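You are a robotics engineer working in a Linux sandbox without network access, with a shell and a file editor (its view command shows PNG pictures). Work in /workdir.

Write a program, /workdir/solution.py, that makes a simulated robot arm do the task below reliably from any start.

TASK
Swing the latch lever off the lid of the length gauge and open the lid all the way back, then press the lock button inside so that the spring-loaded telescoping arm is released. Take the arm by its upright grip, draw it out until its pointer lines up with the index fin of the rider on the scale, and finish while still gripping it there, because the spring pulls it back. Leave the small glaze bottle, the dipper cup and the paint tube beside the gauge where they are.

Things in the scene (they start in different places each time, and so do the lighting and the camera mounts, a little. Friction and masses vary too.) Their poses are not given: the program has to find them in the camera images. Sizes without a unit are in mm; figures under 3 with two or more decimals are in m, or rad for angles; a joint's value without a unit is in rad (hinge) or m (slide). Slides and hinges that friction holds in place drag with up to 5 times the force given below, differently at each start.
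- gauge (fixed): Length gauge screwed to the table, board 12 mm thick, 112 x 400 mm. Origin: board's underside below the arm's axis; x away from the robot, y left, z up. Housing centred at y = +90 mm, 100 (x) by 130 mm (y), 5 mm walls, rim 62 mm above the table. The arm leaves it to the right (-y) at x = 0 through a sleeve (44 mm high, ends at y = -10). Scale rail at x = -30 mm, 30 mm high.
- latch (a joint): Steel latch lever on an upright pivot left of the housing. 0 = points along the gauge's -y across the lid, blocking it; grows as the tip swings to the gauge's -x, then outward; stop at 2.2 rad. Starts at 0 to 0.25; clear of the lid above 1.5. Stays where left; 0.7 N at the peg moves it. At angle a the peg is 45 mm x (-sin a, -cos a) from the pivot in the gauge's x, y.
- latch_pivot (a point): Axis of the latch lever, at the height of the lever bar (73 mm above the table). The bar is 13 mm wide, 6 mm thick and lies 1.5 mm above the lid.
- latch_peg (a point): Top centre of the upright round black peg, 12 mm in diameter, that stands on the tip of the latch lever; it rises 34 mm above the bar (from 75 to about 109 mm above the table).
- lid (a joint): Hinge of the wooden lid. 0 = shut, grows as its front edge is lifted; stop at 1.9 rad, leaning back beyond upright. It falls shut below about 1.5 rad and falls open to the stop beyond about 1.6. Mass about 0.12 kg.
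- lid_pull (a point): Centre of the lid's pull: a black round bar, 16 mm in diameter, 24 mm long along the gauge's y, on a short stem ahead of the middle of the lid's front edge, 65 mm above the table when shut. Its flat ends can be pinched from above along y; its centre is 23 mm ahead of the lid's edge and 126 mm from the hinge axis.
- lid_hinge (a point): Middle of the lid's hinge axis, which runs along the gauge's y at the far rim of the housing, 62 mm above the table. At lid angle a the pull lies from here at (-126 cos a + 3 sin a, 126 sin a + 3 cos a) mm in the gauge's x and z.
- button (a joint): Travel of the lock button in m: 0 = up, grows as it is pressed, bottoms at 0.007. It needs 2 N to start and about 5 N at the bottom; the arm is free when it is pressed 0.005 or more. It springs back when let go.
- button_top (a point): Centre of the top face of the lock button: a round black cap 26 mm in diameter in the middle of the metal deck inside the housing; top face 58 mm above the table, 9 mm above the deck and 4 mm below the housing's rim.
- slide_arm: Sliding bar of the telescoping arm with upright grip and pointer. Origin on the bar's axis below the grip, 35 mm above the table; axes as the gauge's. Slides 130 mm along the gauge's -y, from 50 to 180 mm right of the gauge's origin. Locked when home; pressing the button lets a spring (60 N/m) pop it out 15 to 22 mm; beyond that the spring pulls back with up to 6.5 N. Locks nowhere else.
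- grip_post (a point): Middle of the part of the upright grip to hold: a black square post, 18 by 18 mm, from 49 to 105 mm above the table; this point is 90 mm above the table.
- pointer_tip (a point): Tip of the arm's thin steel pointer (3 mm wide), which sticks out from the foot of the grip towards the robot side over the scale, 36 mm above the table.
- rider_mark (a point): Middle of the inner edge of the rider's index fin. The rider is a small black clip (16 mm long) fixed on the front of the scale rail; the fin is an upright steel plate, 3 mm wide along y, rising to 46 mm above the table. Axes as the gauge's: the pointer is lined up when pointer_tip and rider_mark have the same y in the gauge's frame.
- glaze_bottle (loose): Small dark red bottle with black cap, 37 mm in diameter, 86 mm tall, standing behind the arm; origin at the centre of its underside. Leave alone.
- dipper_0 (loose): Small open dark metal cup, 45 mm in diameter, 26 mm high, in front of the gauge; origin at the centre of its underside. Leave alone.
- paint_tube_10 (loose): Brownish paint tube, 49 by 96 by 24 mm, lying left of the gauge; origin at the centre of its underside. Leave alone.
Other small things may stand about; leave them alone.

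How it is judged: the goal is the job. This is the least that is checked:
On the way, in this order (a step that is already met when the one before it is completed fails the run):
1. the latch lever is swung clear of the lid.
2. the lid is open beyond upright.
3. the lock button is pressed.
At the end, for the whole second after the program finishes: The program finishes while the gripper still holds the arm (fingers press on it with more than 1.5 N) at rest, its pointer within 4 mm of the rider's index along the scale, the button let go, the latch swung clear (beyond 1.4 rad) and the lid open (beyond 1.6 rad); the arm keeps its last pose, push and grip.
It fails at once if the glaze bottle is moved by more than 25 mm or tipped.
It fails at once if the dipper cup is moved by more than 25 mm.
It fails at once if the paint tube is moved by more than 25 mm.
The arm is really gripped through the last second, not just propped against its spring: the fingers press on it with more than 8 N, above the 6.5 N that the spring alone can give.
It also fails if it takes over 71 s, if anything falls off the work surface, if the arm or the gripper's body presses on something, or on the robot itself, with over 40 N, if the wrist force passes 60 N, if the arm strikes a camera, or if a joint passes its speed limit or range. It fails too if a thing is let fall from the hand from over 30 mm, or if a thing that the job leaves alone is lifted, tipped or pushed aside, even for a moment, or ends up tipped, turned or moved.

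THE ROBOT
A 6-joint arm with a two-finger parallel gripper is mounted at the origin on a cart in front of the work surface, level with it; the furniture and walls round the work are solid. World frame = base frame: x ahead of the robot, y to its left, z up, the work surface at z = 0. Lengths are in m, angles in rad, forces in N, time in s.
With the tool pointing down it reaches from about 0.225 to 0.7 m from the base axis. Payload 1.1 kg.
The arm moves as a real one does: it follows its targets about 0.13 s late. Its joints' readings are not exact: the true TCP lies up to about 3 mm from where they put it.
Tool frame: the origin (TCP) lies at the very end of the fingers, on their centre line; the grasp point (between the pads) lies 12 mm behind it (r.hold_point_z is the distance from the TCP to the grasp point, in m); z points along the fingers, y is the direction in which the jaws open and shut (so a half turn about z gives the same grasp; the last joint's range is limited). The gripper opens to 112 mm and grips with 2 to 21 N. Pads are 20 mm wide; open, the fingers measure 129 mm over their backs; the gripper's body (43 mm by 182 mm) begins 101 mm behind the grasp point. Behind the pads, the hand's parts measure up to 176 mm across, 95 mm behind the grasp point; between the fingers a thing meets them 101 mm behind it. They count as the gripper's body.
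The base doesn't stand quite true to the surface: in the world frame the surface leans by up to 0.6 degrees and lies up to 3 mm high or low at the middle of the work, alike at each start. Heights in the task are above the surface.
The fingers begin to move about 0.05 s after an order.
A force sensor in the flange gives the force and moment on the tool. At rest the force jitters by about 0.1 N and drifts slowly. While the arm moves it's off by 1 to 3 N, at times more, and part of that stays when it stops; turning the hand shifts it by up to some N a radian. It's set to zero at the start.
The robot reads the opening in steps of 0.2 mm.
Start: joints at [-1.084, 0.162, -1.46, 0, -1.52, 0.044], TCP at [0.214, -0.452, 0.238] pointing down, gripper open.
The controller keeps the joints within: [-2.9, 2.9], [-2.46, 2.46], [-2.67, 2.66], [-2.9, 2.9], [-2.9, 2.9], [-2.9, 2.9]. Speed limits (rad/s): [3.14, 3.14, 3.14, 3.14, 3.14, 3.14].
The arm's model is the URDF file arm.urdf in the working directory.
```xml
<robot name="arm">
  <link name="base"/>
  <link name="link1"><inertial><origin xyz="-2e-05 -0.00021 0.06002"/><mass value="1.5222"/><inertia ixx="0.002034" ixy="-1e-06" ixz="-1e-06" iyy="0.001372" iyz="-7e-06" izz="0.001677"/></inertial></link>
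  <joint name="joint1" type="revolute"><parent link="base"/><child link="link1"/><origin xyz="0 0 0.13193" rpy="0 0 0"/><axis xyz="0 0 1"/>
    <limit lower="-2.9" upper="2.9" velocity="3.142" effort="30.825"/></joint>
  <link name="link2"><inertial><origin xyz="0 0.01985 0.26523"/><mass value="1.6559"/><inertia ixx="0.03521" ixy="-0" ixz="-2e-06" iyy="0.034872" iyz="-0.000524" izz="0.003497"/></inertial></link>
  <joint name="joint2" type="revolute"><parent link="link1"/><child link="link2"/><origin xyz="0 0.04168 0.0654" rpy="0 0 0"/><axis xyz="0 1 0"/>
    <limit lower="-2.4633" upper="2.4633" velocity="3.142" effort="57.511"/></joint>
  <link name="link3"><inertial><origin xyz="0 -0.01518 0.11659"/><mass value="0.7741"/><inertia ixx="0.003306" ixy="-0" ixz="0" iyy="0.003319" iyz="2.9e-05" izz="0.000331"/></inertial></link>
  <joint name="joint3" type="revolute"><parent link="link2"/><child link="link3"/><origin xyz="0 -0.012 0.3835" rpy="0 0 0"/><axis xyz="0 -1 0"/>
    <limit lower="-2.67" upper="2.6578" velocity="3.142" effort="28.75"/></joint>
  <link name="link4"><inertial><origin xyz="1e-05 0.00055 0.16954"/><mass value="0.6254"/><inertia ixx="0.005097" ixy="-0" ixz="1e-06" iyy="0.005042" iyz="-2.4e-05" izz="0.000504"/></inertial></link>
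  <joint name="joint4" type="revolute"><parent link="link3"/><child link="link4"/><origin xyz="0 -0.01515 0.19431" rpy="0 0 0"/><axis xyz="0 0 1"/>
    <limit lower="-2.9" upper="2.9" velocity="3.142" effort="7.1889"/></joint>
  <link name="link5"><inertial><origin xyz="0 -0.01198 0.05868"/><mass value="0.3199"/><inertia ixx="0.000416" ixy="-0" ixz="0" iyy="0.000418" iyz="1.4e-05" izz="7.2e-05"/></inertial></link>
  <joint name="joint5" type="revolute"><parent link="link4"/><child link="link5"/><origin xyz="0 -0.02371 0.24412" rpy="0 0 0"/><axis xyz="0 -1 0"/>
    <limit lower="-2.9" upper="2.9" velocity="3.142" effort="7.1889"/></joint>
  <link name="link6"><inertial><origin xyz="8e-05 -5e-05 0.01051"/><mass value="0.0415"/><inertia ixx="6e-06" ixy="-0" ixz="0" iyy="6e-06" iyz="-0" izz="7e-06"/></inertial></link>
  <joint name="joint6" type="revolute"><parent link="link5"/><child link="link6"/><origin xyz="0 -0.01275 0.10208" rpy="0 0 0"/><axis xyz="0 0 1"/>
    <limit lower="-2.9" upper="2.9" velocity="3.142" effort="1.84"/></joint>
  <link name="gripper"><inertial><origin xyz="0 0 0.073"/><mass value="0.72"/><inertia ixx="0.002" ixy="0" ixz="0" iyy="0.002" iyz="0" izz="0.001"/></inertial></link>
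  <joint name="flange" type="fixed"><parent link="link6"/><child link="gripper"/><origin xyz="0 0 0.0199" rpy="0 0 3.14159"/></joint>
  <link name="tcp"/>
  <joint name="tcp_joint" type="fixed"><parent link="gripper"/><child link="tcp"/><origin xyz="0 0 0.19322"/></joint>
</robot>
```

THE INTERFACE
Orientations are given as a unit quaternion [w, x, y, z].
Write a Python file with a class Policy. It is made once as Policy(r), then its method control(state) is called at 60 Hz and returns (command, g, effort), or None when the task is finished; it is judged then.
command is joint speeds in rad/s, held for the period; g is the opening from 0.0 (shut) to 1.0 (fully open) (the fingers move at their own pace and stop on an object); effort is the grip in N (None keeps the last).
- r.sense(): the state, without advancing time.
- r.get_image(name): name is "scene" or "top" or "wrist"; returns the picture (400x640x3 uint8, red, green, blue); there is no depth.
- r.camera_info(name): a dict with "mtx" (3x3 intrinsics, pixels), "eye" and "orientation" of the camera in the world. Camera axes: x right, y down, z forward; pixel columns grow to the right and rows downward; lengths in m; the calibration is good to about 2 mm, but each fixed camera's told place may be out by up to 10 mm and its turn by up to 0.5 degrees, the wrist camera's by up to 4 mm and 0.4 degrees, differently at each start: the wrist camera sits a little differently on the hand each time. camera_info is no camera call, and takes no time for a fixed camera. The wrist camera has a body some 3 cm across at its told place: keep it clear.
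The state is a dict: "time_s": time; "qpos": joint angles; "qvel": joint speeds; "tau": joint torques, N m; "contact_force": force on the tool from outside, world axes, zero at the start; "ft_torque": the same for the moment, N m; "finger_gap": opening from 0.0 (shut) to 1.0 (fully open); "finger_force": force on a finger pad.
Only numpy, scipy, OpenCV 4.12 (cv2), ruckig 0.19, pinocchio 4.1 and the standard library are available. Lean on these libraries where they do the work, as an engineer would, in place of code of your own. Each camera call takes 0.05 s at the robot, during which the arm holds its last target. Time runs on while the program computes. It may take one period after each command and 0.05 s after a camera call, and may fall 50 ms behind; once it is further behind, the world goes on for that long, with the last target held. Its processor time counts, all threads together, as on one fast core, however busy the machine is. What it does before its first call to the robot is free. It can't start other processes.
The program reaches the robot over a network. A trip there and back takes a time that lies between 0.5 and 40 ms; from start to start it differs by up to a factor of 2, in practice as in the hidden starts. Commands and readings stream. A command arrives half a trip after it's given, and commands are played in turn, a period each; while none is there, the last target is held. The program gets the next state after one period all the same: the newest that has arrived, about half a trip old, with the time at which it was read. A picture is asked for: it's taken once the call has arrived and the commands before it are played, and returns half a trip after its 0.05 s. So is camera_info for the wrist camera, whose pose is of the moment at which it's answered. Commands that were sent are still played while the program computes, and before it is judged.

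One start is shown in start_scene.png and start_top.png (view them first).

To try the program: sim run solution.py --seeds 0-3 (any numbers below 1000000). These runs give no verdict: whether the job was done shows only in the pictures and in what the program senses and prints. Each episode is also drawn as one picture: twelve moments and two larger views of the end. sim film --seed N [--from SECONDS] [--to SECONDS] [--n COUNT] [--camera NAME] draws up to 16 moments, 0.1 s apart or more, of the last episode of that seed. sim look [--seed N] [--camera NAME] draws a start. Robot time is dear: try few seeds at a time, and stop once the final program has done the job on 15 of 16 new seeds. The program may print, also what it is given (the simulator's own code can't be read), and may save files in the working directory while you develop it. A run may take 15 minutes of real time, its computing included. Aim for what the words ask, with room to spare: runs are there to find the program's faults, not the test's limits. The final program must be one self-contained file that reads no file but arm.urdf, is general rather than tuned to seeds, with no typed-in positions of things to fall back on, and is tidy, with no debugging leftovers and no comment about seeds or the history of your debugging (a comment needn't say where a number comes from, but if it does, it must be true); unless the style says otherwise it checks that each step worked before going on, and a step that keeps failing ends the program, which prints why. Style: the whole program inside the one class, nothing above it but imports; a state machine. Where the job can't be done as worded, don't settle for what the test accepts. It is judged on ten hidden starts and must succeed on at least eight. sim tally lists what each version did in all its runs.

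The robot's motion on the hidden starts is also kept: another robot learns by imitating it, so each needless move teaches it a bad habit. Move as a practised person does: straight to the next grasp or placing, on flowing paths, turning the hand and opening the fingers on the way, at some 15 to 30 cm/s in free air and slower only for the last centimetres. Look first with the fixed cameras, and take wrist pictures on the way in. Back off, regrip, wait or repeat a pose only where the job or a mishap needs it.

View /workdir/start_scene.png

View /workdir/start_top.png

```bash
cd /workdir; ls -la; sim --help; sim run --help; sim look --help; sim film --help; nproc; python -V
```

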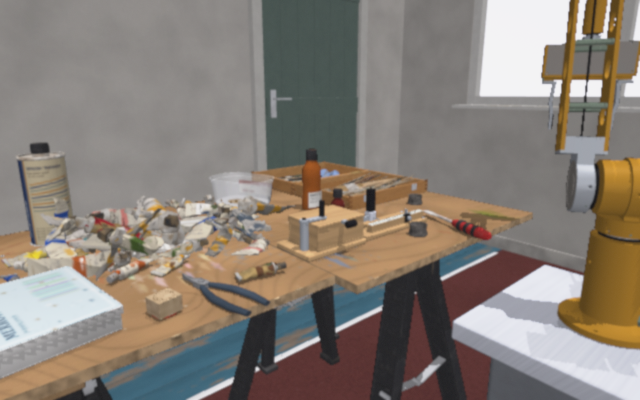

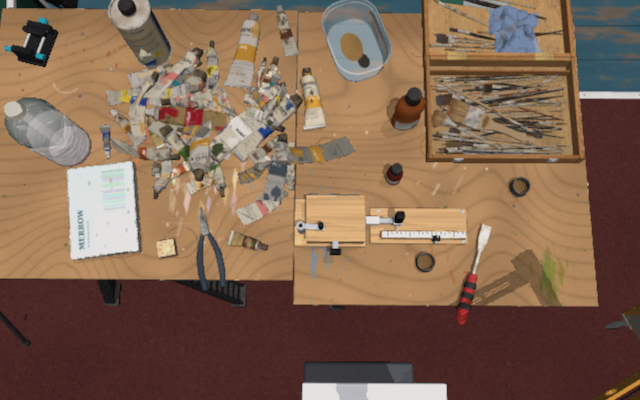

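```text
total 672
drwxr-xr-x  3 agent agent   4096 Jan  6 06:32 .
drwxr-xr-x 23 root  root    4096 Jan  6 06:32 ..
-rw-r--r--  1 agent agent   3012 Jan  1  1970 arm.urdf
drwxr-xr-x  2 agent agent   4096 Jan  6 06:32 pics
-rw-r--r--  1 agent agent 292611 Jan  1  1970 start_scene.png
-rw-r--r--  1 agent agent 374658 Jan  1  1970 start_top.png
usage: sim [-h] {run,look,film,tally} ...

positional arguments:
  {run,look,film,tally}

options:
  -h, --help            show this help message and exit
usage: sim run [-h] [--seeds SEEDS] [--film] program

positional arguments:
  program

options:
  -h, --help     show this help message and exit
  --seeds SEEDS
  --film
usage: sim look [-h] [--seed SEED] [--camera CAMERA]

options:
  -h, --help       show this help message and exit
  --seed SEED
  --camera CAMERA
usage: sim film [-h] [--seed SEED] [--from START] [--to STOP] [--n N]
                [--camera CAMERA]

options:
  -h, --help       show this help message and exit
  --seed SEED
  --from START
  --to STOP
  --n N
  --camera CAMERA
4
Python 3.13.15
```

```bash
cd /workdir; cat arm.urdf | head -5; ls pics; for s in 0 1 2; do sim look --seed $s; done; sim look --seed 0 --camera wrist; ls pics; python -c "import cv2,scipy,ruckig,pinocchio;print('ok')"; python -c "import matplotlib; print('mpl')"
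```

```text
<robot name="arm">
  <link name="base"/>
  <link name="link1"><inertial><origin xyz="-2e-05 -0.00021 0.06002"/><mass value="1.5222"/><inertia ixx="0.002034" ixy="-1e-06" ixz="-1e-06" iyy="0.001372" iyz="-7e-06" izz="0.001677"/></inertial></link>
  <joint name="joint1" type="revolute"><parent link="base"/><child link="link1"/><origin xyz="0 0 0.13193" rpy="0 0 0"/><axis xyz="0 0 1"/>
    <limit lower="-2.9" upper="2.9" velocity="3.142" effort="30.825"/></joint>
picture: /workdir/pics/look_1.png
picture: /workdir/pics/look_2.png
picture: /workdir/pics/look_3.png
picture: /workdir/pics/look_4.png
look_1.png
look_2.png
look_3.png
look_4.png
ok
Traceback (most recent call last):
  File "<string>", line 1, in <module>
    import matplotlib; print('mpl')
    ^^^^^^^^^^^^^^^^^
ModuleNotFoundError: No module named 'matplotlib'
```

View /workdir/pics/look_1.png

View /workdir/pics/look_2.png

View /workdir/pics/look_4.png

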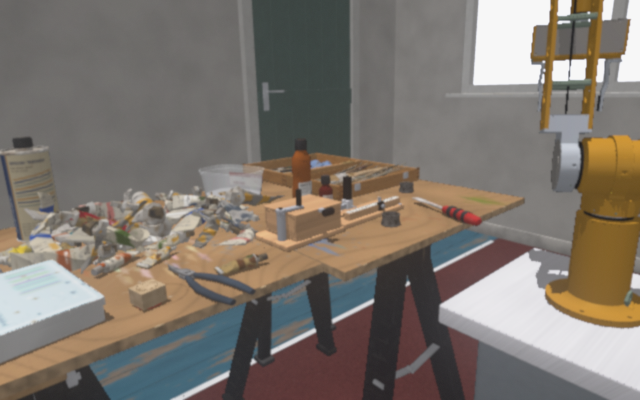

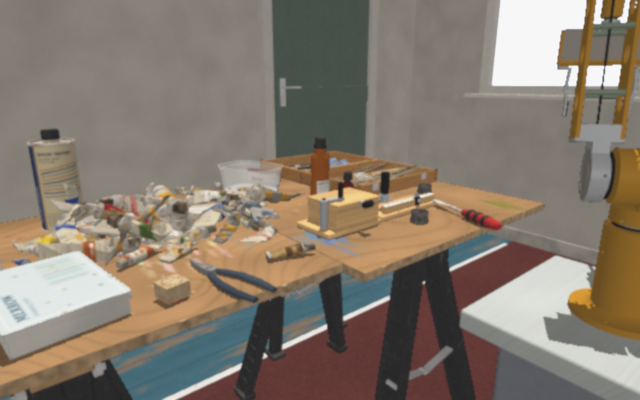

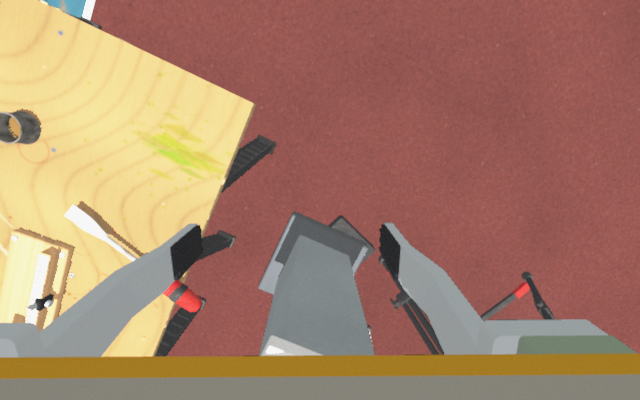

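```bash
cd /workdir; mkdir -p dev data; cat > dev/cap.py <<'E'
import numpy as np, cv2, pickle, os, time
class Policy:
    def __init__(s, r):
        s.r=r
    def control(s, st):
        r=s.r
        print(st, r.hold_point_z, [a for a in dir(r) if not a.startswith('_')])
        d={}
        for n in ('top','scene','wrist'):
            d[n]=(r.get_image(n), r.camera_info(n)); print(n, d[n][1])
        d['q']=st['qpos']
        k=len([f for f in os.listdir('/workdir/data') if f.startswith('start')])
        pickle.dump(d,open(f'/workdir/data/start{k}.pkl','wb'))
        return None
E
sim run dev/cap.py --seeds 0-1; ls data pics
```

```text
seed 0: ran (1.51 s)
  peaks (forces smoothed over 0.04 s; joint_speed as a share of its limit): {'wrist_N': 0.03, 'joint_speed': 0.0}
  printed:
    {'time_s': 0.0, 'qpos': array([-1.08165932,  0.16149835, -1.46651286,  0.00288823, -1.51736233,
            0.04390053]), 'qvel': array([ 0.000599  , -0.0011273 , -0.00226039, -0.00118504, -0.00243756,
           -0.00018201]), 'tau': array([-2.50020160e-02, -1.19371537e+01,  7.71546543e+00, -4.40131593e-01,
           -9.03553105e-03,  1.86375746e-03]), 'contact_force': array([0., 0., 0.]), 'ft_torque': array([-8.45700342e-05, -1.18992740e-03,  7.19799459e-04]), 'finger_force': 0.0, 'finger_gap': 0.9996594982078852} 0.0115 ['PlanningError', 'camera_info', 'get_image', 'hold_point_z', 'sense']
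    top {'mtx': array([[612.31449116,   0.        , 325.99875321],
           [  0.        , 612.31449116, 202.9200963 ],
           [  0.        ,   0.        ,   1.        ]]), 'eye': array([0.27753585, 0.11143648, 1.38072242]), 'orientation': array([ 0.07134256, -0.70081543,  0.70626273, -0.07043381])}
    scene {'mtx': array([[419.73225206,   0.        , 314.29108767],
           [  0.        , 419.73225206, 192.87474981],
           [  0.        ,   0.        ,   1.        ]]), 'eye': array([-0.1588547 ,  0.64050318,  0.31489345]), 'orientation': array([ 0.26513482, -0.32084725,  0.723894  , -0.55021637])}
    wrist {'mtx': array([[288.02724953,   0.        , 314.81100894],
           [  0.        , 288.02724953, 193.9364498 ],
           [  0.        ,   0.        ,   1.        ]]), 'eye': array([ 0.23057536, -0.51789458,  0.40913463]), 'orientation': array([-0.02471629, -0.21954978,  0.96845094,  0.11528125])}
seed 1: ran (1.5 s)
  peaks (forces smoothed over 0.04 s; joint_speed as a share of its limit): {'wrist_N': 0.03, 'joint_speed': 0.0}
  printed:
    {'time_s': 0.0, 'qpos': array([-1.0816488 ,  0.16150799, -1.46652754,  0.00287775, -1.51735936,
            0.04392835]), 'qvel': array([-0.00123809,  0.00016772, -0.00186858, -0.00018996,  0.00267448,
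            0.00213597]), 'tau': array([-2.39905238e-02, -1.19432701e+01,  7.71777400e+00, -4.39438894e-01,
           -3.88119175e-03,  4.34163679e-03]), 'contact_force': array([0., 0., 0.]), 'ft_torque': array([0.01379194, 0.00919409, 0.00519695]), 'finger_force': 0.0, 'finger_gap': 0.9996594982078852} 0.0115 ['PlanningError', 'camera_info', 'get_image', 'hold_point_z', 'sense']
    top {'mtx': array([[612.31449116,   0.        , 325.99875321],
           [  0.        , 612.31449116, 202.9200963 ],
           [  0.        ,   0.        ,   1.        ]]), 'eye': array([0.27237784, 0.1022765 , 1.37302932]), 'orientation': array([ 0.06249574, -0.69760493,  0.71102828, -0.06229301])}
    scene {'mtx': array([[419.73225206,   0.        , 314.29108767],
           [  0.        , 419.73225206, 192.87474981],
           [  0.        ,   0.        ,   1.        ]]), 'eye': array([-0.14095126,  0.66005943,  0.31381444]), 'orientation': array([ 0.26772186, -0.34084286,  0.71586502, -0.54743805])}
    wrist {'mtx': array([[288.02724953,   0.        , 314.81100894],
           [  0.        , 288.02724953, 193.9364498 ],
           [  0.        ,   0.        ,   1.        ]]), 'eye': array([ 0.23057361, -0.517895  ,  0.4091393 ]), 'orientation': array([-0.02471578, -0.21955094,  0.96845066,  0.11528156])}
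2 run
data:
start0.pkl
start1.pkl

pics:
look_1.png
look_2.png
look_3.png
look_4.png
```

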